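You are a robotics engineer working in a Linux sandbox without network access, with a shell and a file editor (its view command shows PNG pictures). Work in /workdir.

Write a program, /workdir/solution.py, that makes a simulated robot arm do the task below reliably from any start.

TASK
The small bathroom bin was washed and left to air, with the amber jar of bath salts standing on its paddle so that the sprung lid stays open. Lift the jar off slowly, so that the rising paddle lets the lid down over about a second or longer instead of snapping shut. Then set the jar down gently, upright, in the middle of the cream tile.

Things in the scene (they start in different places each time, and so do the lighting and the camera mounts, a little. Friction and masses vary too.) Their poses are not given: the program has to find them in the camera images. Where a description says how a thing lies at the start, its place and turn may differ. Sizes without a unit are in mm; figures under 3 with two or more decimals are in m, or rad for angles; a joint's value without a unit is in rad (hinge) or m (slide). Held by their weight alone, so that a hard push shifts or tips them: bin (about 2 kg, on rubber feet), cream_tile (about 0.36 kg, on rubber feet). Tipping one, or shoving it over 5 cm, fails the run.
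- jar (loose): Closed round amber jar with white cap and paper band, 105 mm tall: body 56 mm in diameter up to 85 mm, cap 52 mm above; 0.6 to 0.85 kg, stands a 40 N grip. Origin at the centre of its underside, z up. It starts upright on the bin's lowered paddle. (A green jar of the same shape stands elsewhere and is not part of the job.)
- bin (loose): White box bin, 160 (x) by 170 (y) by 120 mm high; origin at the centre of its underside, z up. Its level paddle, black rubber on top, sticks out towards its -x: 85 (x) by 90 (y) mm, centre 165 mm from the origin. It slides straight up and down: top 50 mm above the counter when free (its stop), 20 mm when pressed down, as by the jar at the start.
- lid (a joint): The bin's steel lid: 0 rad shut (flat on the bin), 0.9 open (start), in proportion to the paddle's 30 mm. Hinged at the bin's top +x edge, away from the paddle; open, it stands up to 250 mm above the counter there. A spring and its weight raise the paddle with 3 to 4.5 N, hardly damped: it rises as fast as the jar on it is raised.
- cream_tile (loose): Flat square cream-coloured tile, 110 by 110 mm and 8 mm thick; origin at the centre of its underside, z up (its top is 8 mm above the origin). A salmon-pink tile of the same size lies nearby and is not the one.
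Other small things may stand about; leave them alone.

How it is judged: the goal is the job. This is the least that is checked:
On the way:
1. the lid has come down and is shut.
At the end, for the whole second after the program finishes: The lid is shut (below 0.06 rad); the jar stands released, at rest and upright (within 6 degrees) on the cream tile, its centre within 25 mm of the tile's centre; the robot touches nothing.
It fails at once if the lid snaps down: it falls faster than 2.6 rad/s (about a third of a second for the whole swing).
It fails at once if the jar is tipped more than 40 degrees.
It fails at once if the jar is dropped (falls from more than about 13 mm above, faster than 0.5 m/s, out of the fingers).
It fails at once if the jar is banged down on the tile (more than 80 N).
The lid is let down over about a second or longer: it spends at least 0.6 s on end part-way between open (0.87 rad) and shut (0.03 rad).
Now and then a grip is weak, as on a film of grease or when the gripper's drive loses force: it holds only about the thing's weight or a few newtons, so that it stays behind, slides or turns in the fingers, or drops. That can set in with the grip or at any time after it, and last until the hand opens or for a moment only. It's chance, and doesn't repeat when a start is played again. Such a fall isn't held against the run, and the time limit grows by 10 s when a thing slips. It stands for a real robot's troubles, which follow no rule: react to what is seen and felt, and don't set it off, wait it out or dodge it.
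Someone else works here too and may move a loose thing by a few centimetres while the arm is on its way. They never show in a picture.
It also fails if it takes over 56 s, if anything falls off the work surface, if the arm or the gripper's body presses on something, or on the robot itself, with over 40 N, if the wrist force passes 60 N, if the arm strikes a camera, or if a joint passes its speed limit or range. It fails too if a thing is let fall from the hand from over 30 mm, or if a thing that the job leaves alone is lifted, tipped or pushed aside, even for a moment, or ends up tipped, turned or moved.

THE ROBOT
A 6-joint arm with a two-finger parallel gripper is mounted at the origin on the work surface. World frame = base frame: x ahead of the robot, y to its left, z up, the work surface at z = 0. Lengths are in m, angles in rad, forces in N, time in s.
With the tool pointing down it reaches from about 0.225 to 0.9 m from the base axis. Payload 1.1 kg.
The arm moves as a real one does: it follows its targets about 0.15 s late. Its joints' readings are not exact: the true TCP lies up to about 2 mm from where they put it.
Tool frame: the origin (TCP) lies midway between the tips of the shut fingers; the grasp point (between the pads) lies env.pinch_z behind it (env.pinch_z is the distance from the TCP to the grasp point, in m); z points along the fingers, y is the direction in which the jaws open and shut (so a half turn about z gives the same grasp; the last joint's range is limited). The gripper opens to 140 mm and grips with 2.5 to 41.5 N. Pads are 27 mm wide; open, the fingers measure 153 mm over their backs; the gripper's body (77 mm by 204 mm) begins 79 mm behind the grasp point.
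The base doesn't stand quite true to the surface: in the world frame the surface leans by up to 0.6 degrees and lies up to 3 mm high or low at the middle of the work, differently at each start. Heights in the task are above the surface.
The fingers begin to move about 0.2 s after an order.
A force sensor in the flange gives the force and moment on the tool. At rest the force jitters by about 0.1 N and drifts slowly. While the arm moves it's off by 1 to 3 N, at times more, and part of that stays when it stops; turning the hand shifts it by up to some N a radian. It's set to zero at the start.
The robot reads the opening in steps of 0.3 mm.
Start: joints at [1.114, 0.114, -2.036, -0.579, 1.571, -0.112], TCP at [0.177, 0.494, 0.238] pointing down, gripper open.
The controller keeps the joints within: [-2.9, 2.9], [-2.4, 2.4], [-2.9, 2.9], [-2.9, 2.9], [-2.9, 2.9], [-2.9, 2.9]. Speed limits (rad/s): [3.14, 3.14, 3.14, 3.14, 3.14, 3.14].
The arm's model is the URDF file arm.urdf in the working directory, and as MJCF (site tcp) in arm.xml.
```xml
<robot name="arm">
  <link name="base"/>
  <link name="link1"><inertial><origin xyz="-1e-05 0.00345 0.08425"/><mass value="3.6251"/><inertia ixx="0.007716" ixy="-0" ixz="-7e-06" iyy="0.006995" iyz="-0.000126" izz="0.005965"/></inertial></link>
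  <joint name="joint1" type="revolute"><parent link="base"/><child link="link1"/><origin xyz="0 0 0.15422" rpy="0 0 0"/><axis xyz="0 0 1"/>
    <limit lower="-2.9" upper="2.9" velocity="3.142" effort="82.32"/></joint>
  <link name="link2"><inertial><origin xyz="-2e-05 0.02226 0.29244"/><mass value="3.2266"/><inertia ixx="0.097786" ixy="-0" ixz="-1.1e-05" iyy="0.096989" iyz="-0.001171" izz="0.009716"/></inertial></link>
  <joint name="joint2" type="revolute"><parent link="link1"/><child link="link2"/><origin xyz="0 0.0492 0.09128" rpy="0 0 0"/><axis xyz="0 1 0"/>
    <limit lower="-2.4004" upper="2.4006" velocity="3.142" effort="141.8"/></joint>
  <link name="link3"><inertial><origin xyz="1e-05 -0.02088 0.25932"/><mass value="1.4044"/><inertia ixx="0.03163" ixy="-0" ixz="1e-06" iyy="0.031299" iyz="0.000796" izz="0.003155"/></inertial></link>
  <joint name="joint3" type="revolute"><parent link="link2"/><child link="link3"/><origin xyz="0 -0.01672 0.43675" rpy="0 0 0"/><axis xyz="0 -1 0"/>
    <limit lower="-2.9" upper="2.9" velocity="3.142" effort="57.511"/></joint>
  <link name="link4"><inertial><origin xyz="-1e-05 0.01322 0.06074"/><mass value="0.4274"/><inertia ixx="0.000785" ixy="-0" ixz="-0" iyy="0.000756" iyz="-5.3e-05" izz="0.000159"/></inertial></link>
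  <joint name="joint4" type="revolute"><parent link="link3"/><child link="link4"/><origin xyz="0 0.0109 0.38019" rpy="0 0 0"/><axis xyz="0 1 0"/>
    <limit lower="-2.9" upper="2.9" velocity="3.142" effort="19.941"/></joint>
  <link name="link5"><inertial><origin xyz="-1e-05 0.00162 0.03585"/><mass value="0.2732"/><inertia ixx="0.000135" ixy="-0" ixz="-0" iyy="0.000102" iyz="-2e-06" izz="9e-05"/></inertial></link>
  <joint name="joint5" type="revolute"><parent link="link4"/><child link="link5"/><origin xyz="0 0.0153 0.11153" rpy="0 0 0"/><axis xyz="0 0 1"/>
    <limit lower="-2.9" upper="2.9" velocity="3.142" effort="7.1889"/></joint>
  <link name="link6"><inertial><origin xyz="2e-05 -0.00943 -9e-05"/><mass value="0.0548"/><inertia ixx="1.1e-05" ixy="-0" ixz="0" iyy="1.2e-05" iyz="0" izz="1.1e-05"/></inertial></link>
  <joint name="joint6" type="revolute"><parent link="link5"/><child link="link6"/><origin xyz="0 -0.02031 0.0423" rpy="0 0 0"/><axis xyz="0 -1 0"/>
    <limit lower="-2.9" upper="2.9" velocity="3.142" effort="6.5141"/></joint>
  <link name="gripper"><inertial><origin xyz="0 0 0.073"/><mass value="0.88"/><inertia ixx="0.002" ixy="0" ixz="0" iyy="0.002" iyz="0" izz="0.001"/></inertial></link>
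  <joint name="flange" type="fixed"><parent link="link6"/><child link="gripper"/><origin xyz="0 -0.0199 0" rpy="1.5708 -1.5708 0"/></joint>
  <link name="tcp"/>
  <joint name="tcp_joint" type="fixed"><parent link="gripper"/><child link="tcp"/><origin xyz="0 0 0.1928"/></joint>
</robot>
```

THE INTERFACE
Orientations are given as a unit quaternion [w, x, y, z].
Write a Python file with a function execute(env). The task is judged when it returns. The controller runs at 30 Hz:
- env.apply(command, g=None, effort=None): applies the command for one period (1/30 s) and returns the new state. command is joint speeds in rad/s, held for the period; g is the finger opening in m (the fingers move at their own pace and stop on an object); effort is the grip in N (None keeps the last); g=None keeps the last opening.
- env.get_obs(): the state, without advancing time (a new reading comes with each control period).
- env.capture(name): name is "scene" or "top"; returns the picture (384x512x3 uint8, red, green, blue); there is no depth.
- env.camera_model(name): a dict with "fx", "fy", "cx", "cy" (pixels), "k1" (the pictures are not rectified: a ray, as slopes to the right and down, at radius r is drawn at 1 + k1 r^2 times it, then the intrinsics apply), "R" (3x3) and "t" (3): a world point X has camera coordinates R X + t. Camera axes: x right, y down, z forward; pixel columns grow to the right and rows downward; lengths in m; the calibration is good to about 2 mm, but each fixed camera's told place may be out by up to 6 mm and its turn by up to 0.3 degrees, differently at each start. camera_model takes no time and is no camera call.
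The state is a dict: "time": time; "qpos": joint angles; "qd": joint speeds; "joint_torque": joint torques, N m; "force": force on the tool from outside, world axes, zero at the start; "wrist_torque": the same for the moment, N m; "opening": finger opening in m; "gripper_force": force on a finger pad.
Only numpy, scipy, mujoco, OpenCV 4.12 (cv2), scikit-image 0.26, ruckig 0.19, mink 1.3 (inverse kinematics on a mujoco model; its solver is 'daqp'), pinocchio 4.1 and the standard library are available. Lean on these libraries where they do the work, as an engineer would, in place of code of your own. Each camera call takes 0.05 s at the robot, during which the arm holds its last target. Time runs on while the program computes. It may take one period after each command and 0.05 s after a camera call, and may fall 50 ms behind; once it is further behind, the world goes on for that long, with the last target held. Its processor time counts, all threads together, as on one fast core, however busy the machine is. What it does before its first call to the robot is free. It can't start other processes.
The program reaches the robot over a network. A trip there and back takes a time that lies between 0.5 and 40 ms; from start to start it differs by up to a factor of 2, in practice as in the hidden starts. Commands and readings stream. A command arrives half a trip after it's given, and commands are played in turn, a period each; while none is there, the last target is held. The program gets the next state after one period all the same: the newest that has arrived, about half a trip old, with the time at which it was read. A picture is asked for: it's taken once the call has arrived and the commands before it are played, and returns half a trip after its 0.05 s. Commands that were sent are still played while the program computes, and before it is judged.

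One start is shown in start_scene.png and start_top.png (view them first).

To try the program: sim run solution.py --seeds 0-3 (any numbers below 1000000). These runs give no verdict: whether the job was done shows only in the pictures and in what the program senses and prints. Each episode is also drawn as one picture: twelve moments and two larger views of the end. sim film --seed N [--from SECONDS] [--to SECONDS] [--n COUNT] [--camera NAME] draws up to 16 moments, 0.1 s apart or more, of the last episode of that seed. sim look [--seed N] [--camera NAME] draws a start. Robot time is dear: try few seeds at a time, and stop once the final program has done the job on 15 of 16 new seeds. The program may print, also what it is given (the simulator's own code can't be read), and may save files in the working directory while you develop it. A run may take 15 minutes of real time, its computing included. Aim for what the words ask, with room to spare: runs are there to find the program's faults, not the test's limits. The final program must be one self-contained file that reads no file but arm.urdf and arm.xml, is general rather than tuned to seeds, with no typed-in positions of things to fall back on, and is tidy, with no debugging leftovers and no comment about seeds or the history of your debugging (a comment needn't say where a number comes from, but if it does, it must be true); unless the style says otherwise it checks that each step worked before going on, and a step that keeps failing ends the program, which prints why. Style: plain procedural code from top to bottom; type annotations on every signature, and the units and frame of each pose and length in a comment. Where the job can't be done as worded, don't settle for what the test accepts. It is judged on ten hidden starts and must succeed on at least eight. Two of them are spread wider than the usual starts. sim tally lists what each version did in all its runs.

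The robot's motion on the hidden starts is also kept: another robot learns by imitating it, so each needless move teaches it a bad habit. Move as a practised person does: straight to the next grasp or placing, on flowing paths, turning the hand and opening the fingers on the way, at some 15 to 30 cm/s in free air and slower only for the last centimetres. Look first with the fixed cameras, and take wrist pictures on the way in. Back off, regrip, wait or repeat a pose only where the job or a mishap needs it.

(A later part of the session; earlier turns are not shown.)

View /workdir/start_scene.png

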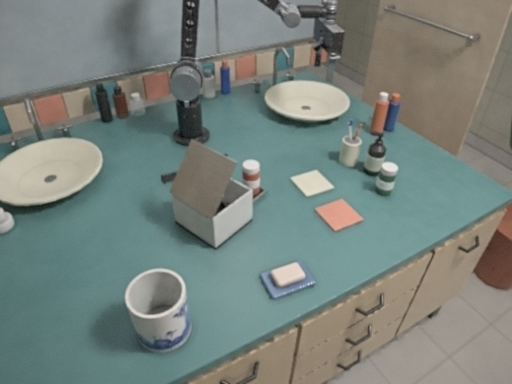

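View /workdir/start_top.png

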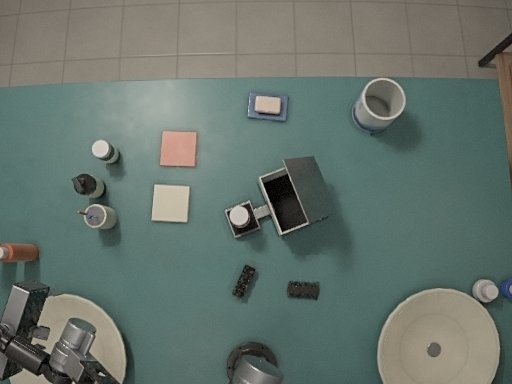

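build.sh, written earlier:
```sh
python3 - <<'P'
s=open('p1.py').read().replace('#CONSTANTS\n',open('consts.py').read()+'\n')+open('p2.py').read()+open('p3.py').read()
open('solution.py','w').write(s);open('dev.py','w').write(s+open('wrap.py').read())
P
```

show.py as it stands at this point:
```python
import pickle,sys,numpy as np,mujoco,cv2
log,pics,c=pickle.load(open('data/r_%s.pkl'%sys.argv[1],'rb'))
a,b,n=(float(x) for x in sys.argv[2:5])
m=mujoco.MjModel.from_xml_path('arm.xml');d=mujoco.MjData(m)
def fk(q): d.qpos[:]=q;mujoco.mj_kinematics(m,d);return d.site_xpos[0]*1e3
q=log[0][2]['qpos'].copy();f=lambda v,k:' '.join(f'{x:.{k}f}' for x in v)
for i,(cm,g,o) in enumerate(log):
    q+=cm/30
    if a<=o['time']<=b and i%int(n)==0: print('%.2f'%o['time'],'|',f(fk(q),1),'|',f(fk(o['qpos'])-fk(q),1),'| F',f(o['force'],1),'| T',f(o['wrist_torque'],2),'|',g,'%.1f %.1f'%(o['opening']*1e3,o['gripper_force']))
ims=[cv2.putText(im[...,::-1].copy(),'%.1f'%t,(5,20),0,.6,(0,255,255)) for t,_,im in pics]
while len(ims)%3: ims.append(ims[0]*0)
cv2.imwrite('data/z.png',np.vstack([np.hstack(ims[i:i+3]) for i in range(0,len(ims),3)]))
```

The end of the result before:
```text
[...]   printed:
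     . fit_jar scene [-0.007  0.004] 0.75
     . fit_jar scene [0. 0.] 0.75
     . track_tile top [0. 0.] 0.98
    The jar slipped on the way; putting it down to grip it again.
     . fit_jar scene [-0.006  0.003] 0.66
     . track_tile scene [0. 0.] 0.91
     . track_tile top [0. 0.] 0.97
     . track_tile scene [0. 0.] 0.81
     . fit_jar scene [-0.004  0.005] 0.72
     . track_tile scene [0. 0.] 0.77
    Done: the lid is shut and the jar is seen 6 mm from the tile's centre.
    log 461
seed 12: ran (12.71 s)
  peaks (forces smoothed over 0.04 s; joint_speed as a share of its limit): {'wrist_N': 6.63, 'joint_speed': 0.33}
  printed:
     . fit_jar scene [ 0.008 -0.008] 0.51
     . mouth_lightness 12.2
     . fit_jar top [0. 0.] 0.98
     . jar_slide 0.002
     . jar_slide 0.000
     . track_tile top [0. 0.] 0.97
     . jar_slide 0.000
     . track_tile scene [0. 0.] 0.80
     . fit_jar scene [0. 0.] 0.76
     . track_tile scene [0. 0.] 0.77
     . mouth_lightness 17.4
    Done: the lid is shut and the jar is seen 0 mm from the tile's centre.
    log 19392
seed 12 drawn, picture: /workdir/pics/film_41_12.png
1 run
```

```bash
cd /workdir; awk 'length>100{print FILENAME": "FNR}' solution.py; python3 -m pyflakes solution.py 2>&1 | head; sed -n '1,100p;/Moving/,$p' solution.py; wc -l solution.py
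```

```text
solution.py: 724
"""Lift the amber jar slowly off the bin's paddle and stand it on the cream tile.

Units are m, rad, s and N. Points and poses are in the world (base) frame unless a comment says
otherwise. A pose is [x, y, z, yaw]. The hand always points straight down; its pose is that of the
TCP, with yaw the heading of the tool's x axis. A jar's or tile's pose is that of the centre of its
underside. The bin's pose is taken on the counter under the paddle's centre, x towards the box.
"""
from dataclasses import dataclass, field
from typing import Any, Callable

import cv2
import mink
import mujoco
import numpy as np
import ruckig
from scipy.interpolate import BSpline
from scipy.spatial.distance import cdist

cv2.setNumThreads(1)

Array = np.ndarray
Camera = dict[str, Any]

# Sizes of the things, m; heights are above the thing's own underside.
JAR_RADIUS = 0.028
JAR_SHOULDER = 0.085
JAR_HEIGHT = 0.105
JAR_BAND = (0.026, 0.058)
CAP_RADIUS = 0.026
TILE_HALF = 0.055
TILE_TOP = 0.008
# The bin, m, in its own frame.
PADDLE_HALF = 0.045
PADDLE_CLEAR = 0.1  # a jar this far from the paddle's centre misses its corners
PADDLE_DOWN = 0.020
PADDLE_UP = 0.050
BIN_FRONT = 0.085
BIN_BACK = 0.245
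BIN_HALF_WIDTH = 0.085
BIN_TOP = 0.120

REACH = (0.225, 0.9)  # m from the base axis
HAND_HALF = (0.039, 0.102)  # m, half the gripper's body along the tool's x and y

LIGHT, RED, CREAM = range(3)  # channels of a feature picture
# Least match scores; a perfect match has 1.
GLIMPSED = 0.15  # for the jar between the fingers
SEEN = 0.4  # for a thing near its last known place
SURE = 0.55  # for a thing found in a search of the whole counter
CLEAR = 0.7  # for a thing in plain view of the top camera

PERIOD = 1 / 30  # s
FREE_SPEED = 0.28  # m/s, empty hand in free air
CARRY_SPEED = 0.18  # m/s, with the jar
NEAR_SPEED = 0.12  # m/s, fingers going down around the jar
LOWER_SPEED = 0.05  # m/s, jar a few centimetres above its support
LID_SPEED = 0.02  # m/s, so that the paddle's 30 mm take 1.5 s
TOUCH_SPEED = 0.01  # m/s, jar about to land

TRAVEL_HEIGHT = 0.27  # m, world z that the empty hand arcs towards, over the clutter
CARRY_HEIGHT = 0.042  # m, jar's underside above the counter where nothing is in the way
GRIP_HEIGHT = 0.058  # m, grasp point above the jar's underside
HOVER = 0.12  # m above the grasp, where the fingers are clear of the cap and do not hide it
WIDE = 0.11  # m, finger opening around the jar
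BODY_OPENING = (0.0535, 0.059)  # m, openings read with the jar's body between the pads
GRIP_FORCE = 38.0  # N
LEAST_WEIGHT = 5.0  # N, the lightest jar less the force sensor's error
PRESS = 2.5  # N, upward on the hand: the jar stands on something firm, not the paddle's spring
KNOCK = 0.55  # N m, change of wrist moment that means the carried jar has met something
ATTEMPTS = 3


@dataclass
class Robot:
    """What is known of the robot."""
    env: Any
    state: dict[str, Any]  # the newest reading
    cameras: dict[str, Camera]
    target: mink.Configuration  # joint targets sent so far, rad
    measured: mink.Configuration  # joint angles as read, rad
    hand: Array  # commanded hand pose, world
    velocity: Array = field(default_factory=lambda: np.zeros(4))  # of that pose, per s
    forces: list[Array] = field(default_factory=list)  # all wrist force readings, N, world
    tare: Array = field(default_factory=lambda: np.zeros(3))  # N, world, read with an empty hand


@dataclass
class Things:
    """What is known of the things; all poses are in the world frame."""
    jar: Array
    box: Array  # the bin
    tile: Array
    tall_clutter: Array  # [x, y] rows, m, where things stand that the hand's body could meet
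    low_clutter: Array  # [x, y] rows, m, where things stand that the carried jar could meet
    jar_in_scene: bool  # whether the scene camera can see the jar
    open_mouth: float  # lightness of the bin's mouth with the lid open
    seen_low: float = 0.0  # m, how much too low the scene camera sees the freshly gripped jar


# ---------------------------------------------------------------- Seeing
# ---------------------------------------------------------------- Moving

def hand_pose(joints: mink.Configuration) -> Array:
    """The hand's world pose at these joint angles."""
    frame = joints.get_transform_frame_to_world("tcp", "site").as_matrix()
    return np.r_[frame[:3, 3], np.arctan2(frame[1, 0], frame[0, 0])]


def connect(env: Any) -> Robot:
    """Load the arm's model and take the first reading."""
    model = mujoco.MjModel.from_xml_path("arm.xml")
    state = env.get_obs()
    cameras = {name: {**env.camera_model(name), "name": name} for name in ("top", "scene")}
    target, measured = (mink.Configuration(model, np.array(state["qpos"])) for _ in range(2))
    return Robot(env, state, cameras, target, measured, hand_pose(target), forces=[state["force"]])


def step(robot: Robot, pose: Array, opening: float | None = None) -> None:
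    """Send the hand to a world pose, and the fingers to an opening (m), for one period."""
    task = mink.FrameTask("tcp", "site", position_cost=1.0, orientation_cost=0.3)
    task.set_target(mink.SE3.from_rotation_and_translation(
        mink.SO3.from_rpy_radians(np.pi, 0.0, pose[3]), pose[:3]))
    before = robot.target.q
    for _ in range(2):
        robot.target.integrate_inplace(mink.solve_ik(robot.target, [task], 1.0, "daqp", 1e-5), 1.0)
    speeds = (robot.target.q - before) / PERIOD
    speeds /= max(1.0, np.abs(speeds).max() / 2.0)
    robot.target.update(before + speeds * PERIOD)
    robot.state = robot.env.apply(speeds, opening, GRIP_FORCE)
    robot.measured.update(robot.state["qpos"])
    robot.forces.append(robot.state["force"])
    robot.velocity, robot.hand = (pose - robot.hand) / PERIOD, pose


def felt(robot: Robot, count: int = 2) -> Array:
    """The force (N, world) of outside things on the hand, over the last few readings."""
    return np.mean(robot.forces[-count:], axis=0) - robot.tare


def raised(pose: Array, height: float) -> Array:
    """The world pose that lies height (m) above this one."""
    return pose + [0, 0, height, 0]


def travel(robot: Robot, poses: list[Array], speed: float, end_speed: float = 0.0,
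           opening: float | None = None, until: Callable[[Robot], bool] | None = None) -> bool:
    """Sweep past the world poses to the last one (speeds in m/s); False if until cut it short."""
    points = np.array([robot.hand, *poses])
    degree = min(2, len(poses))
    knots = np.r_[[0] * degree, np.linspace(0, 1, len(points) - degree + 1), [1] * degree]
    shares = np.linspace(0, 1, 200)
    curve = BSpline(knots, points, degree)
    pieces = np.diff(curve(shares), axis=0) * [1, 1, 1, 0.15]  # a radian counts as 0.15 m
    lengths = np.r_[0, np.cumsum(np.linalg.norm(pieces, axis=1))]
    if lengths[-1] < 1e-4:
        return True
    plan, timing = ruckig.InputParameter(1), ruckig.Trajectory(1)
    onward = robot.velocity[:3] @ pieces[0, :3] / (lengths[1] + 1e-12)
    cap = 5 * lengths[-1]  # m/s; faster ends would overshoot a short path
    plan.current_velocity = [np.clip(onward, 0.0, cap)]
    plan.current_position, plan.target_position = [0.0], [lengths[-1]]
    plan.target_velocity, plan.max_velocity = [min(end_speed, cap)], [speed]
    plan.max_acceleration, plan.max_jerk = [0.7], [6.0]
    ruckig.Ruckig(1).calculate(plan, timing)
    for time in np.linspace(0, timing.duration, max(1, round(timing.duration / PERIOD)) + 1)[1:]:
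        step(robot, curve(np.interp(timing.at_time(time)[0][0], lengths, shares)), opening)
        if until and until(robot):
            return False
    return True


def pause(robot: Robot, seconds: float, opening: float | None = None) -> None:
    """Hold the commanded pose."""
    for _ in range(round(seconds / PERIOD)):
        step(robot, robot.hand, opening)


def look(robot: Robot, name: str) -> tuple[Array, Camera]:
    """A fresh feature picture from the named camera, and that camera."""
    return features(robot.env.capture(name)), robot.cameras[name]


# ---------------------------------------------------------------- Handling the jar

def grasp_pose(robot: Robot, jar: Array, yaw: float) -> Array:
    """The hand's world pose, at this yaw (rad), that holds a jar at this world pose."""
    return np.r_[jar[:2], jar[2] + GRIP_HEIGHT - robot.env.pinch_z, yaw]


def held_jar(robot: Robot) -> Array:
    """The world pose the held jar has if it has not slid."""
    return raised(robot.hand, robot.env.pinch_z - GRIP_HEIGHT)


def apart(first: Array, second: Array) -> float:
    """Level distance (m) between two world poses."""
    return float(np.linalg.norm(first[:2] - second[:2]))


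def support_height(things: Things, pose: Array) -> float:
    """Height (m) at which a jar comes to stand below this world pose."""
    if apart(pose, things.box) < PADDLE_HALF:
        return PADDLE_DOWN
    return TILE_TOP if apart(pose, things.tile) < TILE_HALF + 0.01 else 0.0


def picking_yaw(robot: Robot, box: Array) -> float:
    """The nearest hand yaw (rad) with the jaws along the bin's front, clear of the lid's swing."""
    return robot.hand[3] + (box[3] - robot.hand[3] + np.pi / 2) % np.pi - np.pi / 2


def placing_yaw(robot: Robot, things: Things) -> float:
    """The hand yaw (rad) that keeps its body 6 cm from the clutter with the least turning."""
    turns = np.linspace(-0.8, 0.8, 17)
    offsets = things.tall_clutter - things.tile[:2]
    room = []
    for yaw in robot.hand[3] + turns:
        local = offsets @ np.array([heading(yaw)[:2], heading(yaw + np.pi / 2)[:2]]).T
        gaps = np.linalg.norm(np.maximum(np.abs(local) - HAND_HALF, 0), axis=1)
        room.append(gaps.min(initial=0.06))
    return robot.hand[3] + turns[np.argmax(room - 0.015 * np.abs(turns))]


def detour(box: Array, pose: Array) -> list[Array]:
    """A world pose to sweep past, if the bin is in the way between its paddle and this pose."""
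    sideways = heading(box[3] + np.pi / 2)
    along, across = (pose - box)[:3] @ heading(box[3]), (pose - box)[:3] @ sideways
    if along < 0.25 * abs(across):
        return []
    return [np.r_[box[:2] + np.copysign(max(abs(across), 0.25), across) * sideways[:2], pose[2:]]]


def blocked(robot: Robot) -> bool:
    """Whether the empty hand has run into something."""
    return bool(np.linalg.norm(felt(robot)) > 8.0)


def on_body(robot: Robot) -> bool:
    """Whether the fingers are as far apart as the jar's body is wide."""
    return BODY_OPENING[0] < robot.state["opening"] < BODY_OPENING[1]


def empty(robot: Robot) -> bool:
    """Whether the fingers have closed further than any part of the jar allows."""
    return robot.state["opening"] < 1.8 * CAP_RADIUS


def grip_failing(robot: Robot) -> bool:
    """Whether the pads have lost their force or left the jar's body."""
    return robot.state["gripper_force"] < 0.6 * GRIP_FORCE or not on_body(robot)


def ease_off(robot: Robot) -> None:
    """After a touch, take back the part of the descent that the lagging arm has still to make."""
    lag = hand_pose(robot.measured)[2] - robot.hand[2]
    step(robot, raised(robot.hand, max(0.0, lag - 0.0012)))


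def grip(robot: Robot) -> None:
    """Close the fingers until they stop, and zero the force from just before they touch."""
    openings = []
    for _ in range(round(1.5 / PERIOD)):
        step(robot, robot.hand, 0.0)
        openings.append(robot.state["opening"])
        if openings[-1] > 2 * JAR_RADIUS + 0.018:
            robot.tare = np.median(robot.forces[-4:], axis=0)
        elif len(openings) > 3 and openings[-3] - openings[-1] < 0.0005:
            return


def release(robot: Robot) -> None:
    """Open the fingers until they are clear of the jar."""
    for _ in range(round(2.0 / PERIOD)):
        step(robot, robot.hand, WIDE)
        if robot.state["opening"] > 2 * JAR_RADIUS + 0.02:
            return
    raise RuntimeError("the fingers do not open")


def lower(robot: Robot, landing: Array, force: float, slide: float = 0.0) -> None:
    """Lower the jar, which hangs slide (m) too low, towards the hand's world pose landing, until
    the upward force on the hand stays above force (N) or the jar has left the fingers."""
    def landed(robot: Robot) -> bool:
        return felt(robot, 1)[2] > force or empty(robot)

    near = raised(landing, slide + 0.005)
    for _ in range(2 * ATTEMPTS):
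        near[2] = min(near[2], robot.hand[2])
        path = [raised(near, 0.7 * (robot.hand[2] - near[2])), near]
        if (travel(robot, path, LOWER_SPEED, TOUCH_SPEED, until=landed)
                and travel(robot, [raised(landing, -0.012)], TOUCH_SPEED, until=landed)):
            return
        ease_off(robot)
        pause(robot, 2 * PERIOD)
        if force >= PRESS or landed(robot):
            return


# ---------------------------------------------------------------- The steps of the job

def survey(robot: Robot) -> Things:
    """Find everything with the fixed cameras."""
    top, scene = look(robot, "top"), look(robot, "scene")
    jar, box, score = find_jar_and_bin(*top)
    if score < SURE:
        raise RuntimeError("no jar is seen on the bin's paddle")
    side_jar, side_score = fit_jar(*scene, jar, 0.024)
    if side_score > SEEN:
        merged = align_cameras([top[1], scene[1]], [jar, side_jar])
        box, jar = box + merged - jar, merged
    tile, score = find_tile(*top)
    if score < SURE:
        raise RuntimeError("the cream tile is not seen")
    return Things(jar, box, tile, find_clutter([top, scene], tile, box, [0.02, 0.05, 0.08]),
                  find_clutter([top, scene], tile, box, [0.012, 0.024]), side_score > SEEN,
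                  mouth_lightness(*top, box))


def beside(robot: Robot, things: Things) -> Array:
    """A hand pose (world) left of the jar and above the clutter, out of the top camera's way."""
    left = heading(np.arctan2(things.jar[1], things.jar[0]) + np.pi / 2)
    return np.r_[things.jar[:2] + 0.13 * left[:2], TRAVEL_HEIGHT - 0.03,
                 picking_yaw(robot, things.box)]


def approach(robot: Robot, things: Things) -> None:
    """Sweep towards the jar as far as a camera can still see it."""
    if things.jar_in_scene:
        hover = raised(grasp_pose(robot, things.jar, picking_yaw(robot, things.box)), HOVER)
        path = [np.r_[hover[:2], TRAVEL_HEIGHT, hover[3]], hover]
    else:
        path = [beside(robot, things)]
    travel(robot, detour(things.box, robot.hand) + path, FREE_SPEED, 0.1, WIDE)


def sight_jar(robot: Robot, things: Things) -> None:
    """Look for the standing jar again, since it may have been moved or have fallen."""
    for name in ("scene", "top") if things.jar_in_scene else ("top",):
        if name == "top" and apart(robot.hand, beside(robot, things)) > 0.01:
            aside = beside(robot, things)
            travel(robot, [np.r_[robot.hand[:2], aside[2:]], aside], FREE_SPEED)
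        view = look(robot, name)
        jar, score = fit_jar(*view, things.jar, 0.06)
        if support_height(things, jar) != jar[2] and things.jar[2] != PADDLE_DOWN:
            jar, score = fit_jar(*view, np.r_[jar[:2], support_height(things, jar), 0], 0.03)
        bonus = 0.1 if apart(jar, things.jar) < 0.01 else 0.0  # for being where it is expected
        if score + bonus > (SEEN if name == "scene" else CLEAR):
            if things.jar[2] == PADDLE_DOWN and apart(jar, things.box) > 0.015:
                things.box[:2] += jar[:2] - things.jar[:2]
            things.jar = jar
            return
    raise RuntimeError("the jar is not seen standing upright")


def sight_tile(robot: Robot, things: Things, scene: tuple[Array, Camera]) -> None:
    """Find the tile again in this scene view, or from the top if too much of it is hidden."""
    found = [track_tile(*scene, things.tile)]
    if found[0][1] < SURE:
        found.append(track_tile(*look(robot, "top"), things.tile))
    things.tile = max(found, key=lambda sighting: sighting[1])[0]


def lift(robot: Robot, things: Things) -> bool:
    """Raise the gripped jar clear of its support, slowly on the paddle; True if it came along."""
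    things.seen_low = jar_slide(*look(robot, "scene"), held_jar(robot), 0.0)
    on_paddle = things.jar[2] == PADDLE_DOWN
    rise = PADDLE_UP + 0.013 - PADDLE_DOWN if on_paddle else CARRY_HEIGHT - things.jar[2]
    start = len(robot.forces)
    if not travel(robot, [raised(robot.hand, rise)], LID_SPEED if on_paddle else LOWER_SPEED,
                  LID_SPEED, until=grip_failing):
        return False
    loads = robot.tare[2] - np.array(robot.forces[start:])[:, 2]
    weight = loads[-4:].mean()
    # At its stop, with the lid shut, the paddle no longer bears part of the weight.
    if weight < LEAST_WEIGHT or (on_paddle and weight - np.percentile(loads, 35) < 1.5):
        return False
    return jar_slide(*look(robot, "scene"), raised(held_jar(robot), -things.seen_low), 0.06) < 0.006


def pick(robot: Robot, things: Things) -> bool:
    """Grasp and lift the jar, regripping if it slips; False if it is not where it was seen."""
    grasp = grasp_pose(robot, things.jar, picking_yaw(robot, things.box))
    height = robot.hand[2] - grasp[2]
    path = [raised(grasp, height - 0.01), raised(grasp, 0.06), grasp]
    for _ in range(ATTEMPTS):
        if not travel(robot, path, NEAR_SPEED, until=blocked):
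            ease_off(robot)
            print("The hand met something on its way down to the jar.")
            return False
        grip(robot)
        if not on_body(robot):
            print("The fingers did not close on the jar's body.")
            return False
        if not grip_failing(robot):
            if lift(robot, things):
                return True
            lower(robot, grasp, PRESS)
        print("The grip did not hold the jar; gripping again.")
        release(robot)
        path = [grasp]
    raise RuntimeError("the jar keeps slipping when lifted")


def carry(robot: Robot, things: Things) -> bool:
    """Carry the jar to just above the tile, low if the way is clear; False if it slips."""
    moment = robot.state["wrist_torque"]

    def slipped(robot: Robot) -> bool:
        return (grip_failing(robot) or -felt(robot, 3)[2] < LEAST_WEIGHT / 2
                or np.linalg.norm(robot.state["wrist_torque"] - moment) > KNOCK)

    tile, score = track_tile(*look(robot, "top"), things.tile)
    if score > CLEAR:
        things.tile = tile
    start = raised(robot.hand, 0.005)
    low = grasp_pose(robot, raised(things.tile, CARRY_HEIGHT), placing_yaw(robot, things))
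    high = raised(low, PADDLE_UP + 0.025 - CARRY_HEIGHT)
    distance = apart(start, low)
    gaps = cdist(np.linspace(start, low, 30)[:, :2], things.low_clutter)
    bend = detour(things.box, high)
    if things.jar[2] != PADDLE_DOWN:
        path = [low]
    elif bend or distance < 0.17 or gaps.min(initial=1.0) < 0.05:
        path = bend + [high]
    else:
        past_paddle, down = (start + (low - start) * along / distance for along in (0.09, 0.15))
        past_paddle[2], down[2] = start[2], low[2]
        path = [past_paddle, down, low]
    return travel(robot, [start, *path, raised(low, -0.012)], CARRY_SPEED, 0.03, until=slipped)


def set_down(robot: Robot, things: Things) -> None:
    """Check where the tile is and how the jar hangs, then lower the jar until the tile bears it."""
    scene = look(robot, "scene")
    slide = jar_slide(*scene, raised(held_jar(robot), -things.seen_low), 0.15)
    sight_tile(robot, things, scene)
    landing = grasp_pose(robot, raised(things.tile, TILE_TOP), robot.hand[3])
    borne = np.clip(felt(robot, 6)[2] + 4.0, -LEAST_WEIGHT / 2, PRESS)
    lower(robot, landing, borne, max(slide, 0.0))
    things.jar = np.r_[robot.hand[:2], TILE_TOP, 0]


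def rescue(robot: Robot, things: Things) -> None:
    """Stop, and stand the slipping jar on whatever is below, but not on the paddle's edge."""
    print("The jar slipped on the way; putting it down to grip it again.")
    stop = hand_pose(robot.measured)
    stop[3] = robot.hand[3]
    distance = apart(stop, things.box)
    if distance > PADDLE_HALF + JAR_RADIUS or empty(robot):
        step(robot, stop)
        pause(robot, 3 * PERIOD)
    else:
        share = 0.0 if distance < JAR_RADIUS else PADDLE_CLEAR / distance
        stop[:2] = things.box[:2] + share * (stop - things.box)[:2]
        travel(robot, [stop], CARRY_SPEED)
    things.jar = np.r_[stop[:2], support_height(things, stop), 0]
    if not empty(robot):
        lower(robot, grasp_pose(robot, things.jar, stop[3]), PRESS,
              0.0 if on_body(robot) else JAR_HEIGHT - GRIP_HEIGHT)


def do_job(robot: Robot) -> None:
    """Move the jar to the tile, taking it up again until it is seen standing in the middle."""
    things = survey(robot)
    approach(robot, things)
    sight_jar(robot, things)
    for _ in range(ATTEMPTS + 1):
        if pick(robot, things):
            if carry(robot, things):
                set_down(robot, things)
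            else:
                rescue(robot, things)
            things.jar_in_scene = True
        release(robot)
        clear = grasp_pose(robot, things.jar, 0)[2] + HOVER
        travel(robot, [raised(robot.hand, clear - robot.hand[2])], FREE_SPEED)
        sight_jar(robot, things)
        sight_tile(robot, things, look(robot, "scene"))
        if apart(things.jar, things.tile) < 0.018:
            break
    else:
        raise RuntimeError("the jar could not be brought to the middle of the tile")
    if mouth_lightness(*look(robot, "top"), things.box) < things.open_mouth + 1.0:
        raise RuntimeError("the jar is on the tile, but the lid does not look shut")
    print(f"Done: the lid is shut and the jar is seen {1000 * apart(things.jar, things.tile):.0f} mm"
          " from the tile's centre.")


def execute(env: Any) -> None:
    """Do the job, or print why it could not be done."""
    try:
        do_job(connect(env))
    except RuntimeError as reason:
        print(f"Stopped: {reason}.")
733 solution.py
```

```bash
cd /workdir; python3 - <<'E'
def sub(s,a,b):
    assert a in s,a
    return s.replace(a,b)
s=open('p2.py').read()
s=sub(s,"seconds: float, opening: float | None = None)","seconds: float)");s=sub(s,"step(robot, robot.hand, opening)","step(robot, robot.hand)")
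s=sub(s,".max() / 2.0)",".max() / 2.0)  # at most 2 rad/s")
s=sub(s,"[0.7], [6.0]","[0.7], [6.0]  # m/s^2, m/s^3")
open('p2.py','w').write(s)
s=open('p3.py').read()
s=sub(s,"""or landed(robot):
            return
""","""or landed(robot):
            return
    raise RuntimeError("the jar does not come to rest on anything")
""")
s=sub(s,'''    print(f"Done: the lid is shut and the jar is seen {1000 * apart(things.jar, things.tile):.0f} mm"
          " from the tile's centre.")''','''    print("Done: the lid is shut and the jar is seen "
          f"{1000 * apart(things.jar, things.tile):.0f} mm from the tile's centre.")''')
open('p3.py','w').write(s)
E
sh build.sh; sim run solution.py --seeds 1000-1007
```

```text
seed 1000: ran (13.81 s)
  peaks (forces smoothed over 0.04 s; joint_speed as a share of its limit): {'wrist_N': 7.52, 'joint_speed': 0.21}; upsets: ['cream_tile was moved 30 mm at 7.7 s']
  printed:
    Done: the lid is shut and the jar is seen 3 mm from the tile's centre.
seed 1001: ran (13.57 s)
  peaks (forces smoothed over 0.04 s; joint_speed as a share of its limit): {'wrist_N': 6.81, 'joint_speed': 0.3}; upsets: ['cream_tile was moved 31 mm at 8.0 s']
  printed:
    Done: the lid is shut and the jar is seen 3 mm from the tile's centre.
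seed 1002: ran (12.51 s)
  peaks (forces smoothed over 0.04 s; joint_speed as a share of its limit): {'wrist_N': 7.46, 'joint_speed': 0.2}
  printed:
    Done: the lid is shut and the jar is seen 3 mm from the tile's centre.
seed 1003: ran (12.01 s)
  peaks (forces smoothed over 0.04 s; joint_speed as a share of its limit): {'wrist_N': 8.48, 'joint_speed': 0.24}; upsets: ['cream_tile was moved 34 mm at 1.9 s']
  printed:
    Done: the lid is shut and the jar is seen 4 mm from the tile's centre.
seed 1004: ran (13.07 s)
  peaks (forces smoothed over 0.04 s; joint_speed as a share of its limit): {'wrist_N': 10.82, 'joint_speed': 0.27}; upsets: ['cream_tile was moved 32 mm at 7.6 s']
  printed:
    Done: the lid is shut and the jar is seen 2 mm from the tile's centre.
seed 1005: ran (11.97 s)
  peaks (forces smoothed over 0.04 s; joint_speed as a share of its limit): {'wrist_N': 16.7, 'joint_speed': 0.31}
  printed:
    Done: the lid is shut and the jar is seen 3 mm from the tile's centre.
seed 1006: ran (13.71 s)
  peaks (forces smoothed over 0.04 s; joint_speed as a share of its limit): {'wrist_N': 10.6, 'joint_speed': 0.25}; upsets: ['cream_tile was moved 27 mm at 7.9 s']
  printed:
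    Done: the lid is shut and the jar is seen 3 mm from the tile's centre.
seed 1007: ran (12.71 s)
  peaks (forces smoothed over 0.04 s; joint_speed as a share of its limit): {'wrist_N': 7.98, 'joint_speed': 0.23}; upsets: ['cream_tile was moved 19 mm at 7.0 s']
  printed:
    Done: the lid is shut and the jar is seen 1 mm from the tile's centre.
seed 1000 drawn, picture: /workdir/pics/film_49_1000.png
seed 1001 drawn, picture: /workdir/pics/film_49_1001.png
seed 1002 drawn, picture: /workdir/pics/film_49_1002.png
seed 1003 drawn, picture: /workdir/pics/film_49_1003.png
seed 1004 drawn, picture: /workdir/pics/film_49_1004.png
seed 1005 drawn, picture: /workdir/pics/film_49_1005.png
seed 1006 drawn, picture: /workdir/pics/film_49_1006.png
seed 1007 drawn, picture: /workdir/pics/film_49_1007.png
8 run
```

```bash
cd /workdir; sim run solution.py --seeds 1008-1015 | grep -v drawn; python3 - <<'E'
import cv2,glob,numpy as np
o=[cv2.putText(cv2.imread(glob.glob(f'pics/film_*_{s}.png')[0])[790:1060,760:1140].copy(),str(s),(5,260),0,.6,(0,255,255)) for s in range(1000,1016)]
cv2.imwrite('data/z.png',np.vstack([np.hstack(o[i:i+4]) for i in range(0,16,4)]))
E
sim film --seed 1005 --from 4.2 --to 6.6 --n 13
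```

View /workdir/data/z.png

```text
seed 1008: ran (13.34 s)
  peaks (forces smoothed over 0.04 s; joint_speed as a share of its limit): {'wrist_N': 8.5, 'joint_speed': 0.26}; upsets: ['cream_tile was moved 19 mm at 0.9 s']
  printed:
    Done: the lid is shut and the jar is seen 7 mm from the tile's centre.
seed 1009: ran (13.14 s)
  peaks (forces smoothed over 0.04 s; joint_speed as a share of its limit): {'wrist_N': 8.92, 'joint_speed': 0.22}; upsets: ['cream_tile was moved 32 mm at 7.5 s']
  printed:
    Done: the lid is shut and the jar is seen 3 mm from the tile's centre.
seed 1010: ran (13.14 s)
  peaks (forces smoothed over 0.04 s; joint_speed as a share of its limit): {'wrist_N': 7.09, 'joint_speed': 0.41}
  printed:
    Done: the lid is shut and the jar is seen 10 mm from the tile's centre.
seed 1011: ran (14.27 s)
  peaks (forces smoothed over 0.04 s; joint_speed as a share of its limit): {'wrist_N': 9.62, 'joint_speed': 0.31}; upsets: ['cream_tile was moved 32 mm at 8.7 s']
  printed:
    Done: the lid is shut and the jar is seen 2 mm from the tile's centre.
seed 1012: ran (12.88 s)
  peaks (forces smoothed over 0.04 s; joint_speed as a share of its limit): {'wrist_N': 9.69, 'joint_speed': 0.28}
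  printed:
    Done: the lid is shut and the jar is seen 4 mm from the tile's centre.
seed 1013: ran (14.44 s)
  peaks (forces smoothed over 0.04 s; joint_speed as a share of its limit): {'wrist_N': 7.43, 'joint_speed': 0.25}; upsets: ['cream_tile was moved 30 mm at 9.1 s']
  printed:
    Done: the lid is shut and the jar is seen 5 mm from the tile's centre.
seed 1014: ran (12.47 s)
  peaks (forces smoothed over 0.04 s; joint_speed as a share of its limit): {'wrist_N': 8.89, 'joint_speed': 0.24}
  printed:
    Done: the lid is shut and the jar is seen 2 mm from the tile's centre.
seed 1015: ran (11.74 s)
  peaks (forces smoothed over 0.04 s; joint_speed as a share of its limit): {'wrist_N': 11.55, 'joint_speed': 0.29}; upsets: ['cream_tile was moved 29 mm at 1.8 s']
  printed:
    Done: the lid is shut and the jar is seen 4 mm from the tile's centre.
8 run
picture: /workdir/pics/part_1_1005.png
```

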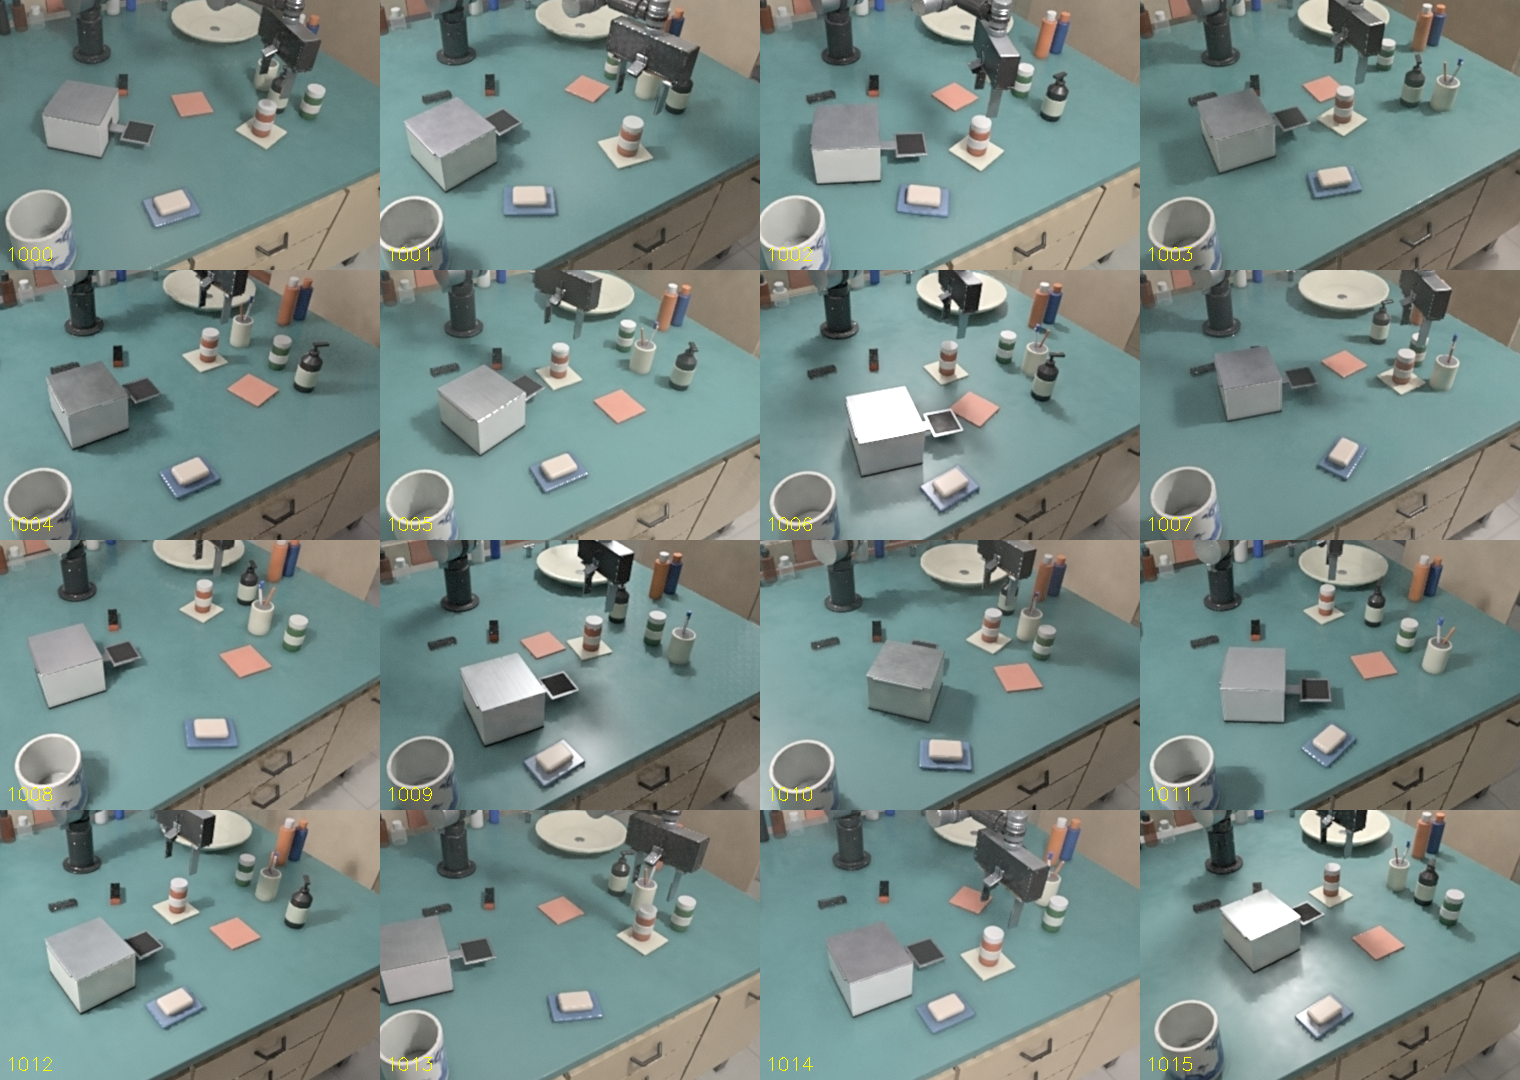

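View /workdir/pics/part_1_1005.png

```bash
cd /workdir; sim tally; mkdir -p dev; for f in *.py *.sh; do [ $f = solution.py ] || mv $f dev/; done; ls
```

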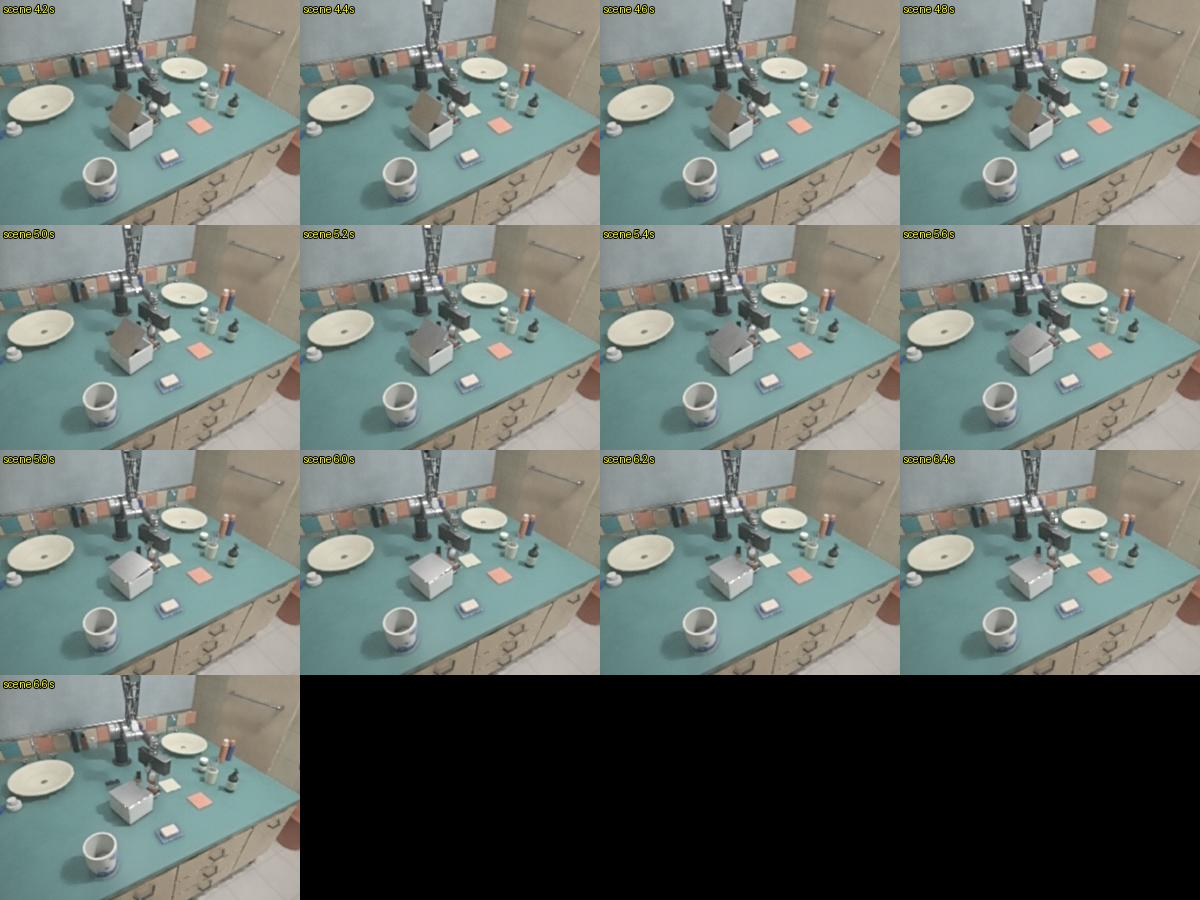

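```text
versions 1-6: 30 runs
version 7, inj_C.py: 1 runs, on seeds 6; peak wrist force 9 N, highest fall 32 mm, largest shift of a thing to be left alone 0 mm
version 8, inj_D.py: 1 runs, on seeds 3; peak wrist force 27 N, highest fall 0 mm, largest shift of a thing to be left alone 0 mm
version 9, inj_A.py: 1 runs, on seeds 1; peak wrist force 7 N, highest fall 0 mm, largest shift of a thing to be left alone 0 mm
version 10, inj_C.py: 1 runs, on seeds 6; peak wrist force 9 N, highest fall 0 mm, largest shift of a thing to be left alone 0 mm
version 11, inj_D.py: 1 runs, on seeds 3; peak wrist force 14 N, highest fall 0 mm, largest shift of a thing to be left alone 30 mm
version 12, inj_C.py: 1 runs, on seeds 6; peak wrist force 9 N, highest fall 18 mm, largest shift of a thing to be left alone 0 mm
version 13, inj_D.py: 1 runs, on seeds 3; peak wrist force 26 N, highest fall 0 mm, largest shift of a thing to be left alone 0 mm
version 14, inj_B.py: 1 runs, on seeds 14; peak wrist force 8 N, highest fall 0 mm, largest shift of a thing to be left alone 0 mm
version 15, inj_E.py: 1 runs, on seeds 5; peak wrist force 9 N, highest fall 0 mm, largest shift of a thing to be left alone 0 mm
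version 16, inj_F.py: 1 runs, on seeds 4; peak wrist force 8 N, highest fall 0 mm, largest shift of a thing to be left alone 0 mm
version 17, inj_H.py: 1 runs, on seeds 12; peak wrist force 7 N, highest fall 0 mm, largest shift of a thing to be left alone 0 mm
version 18, solution.py as it stands: 16 runs, on seeds 1000-1015; peak wrist force 17 N, highest fall 0 mm, largest shift of a thing to be left alone 0 mm
arm.urdf
arm.xml
data
dev
pics
solution.py
start_scene.png
start_top.png
```

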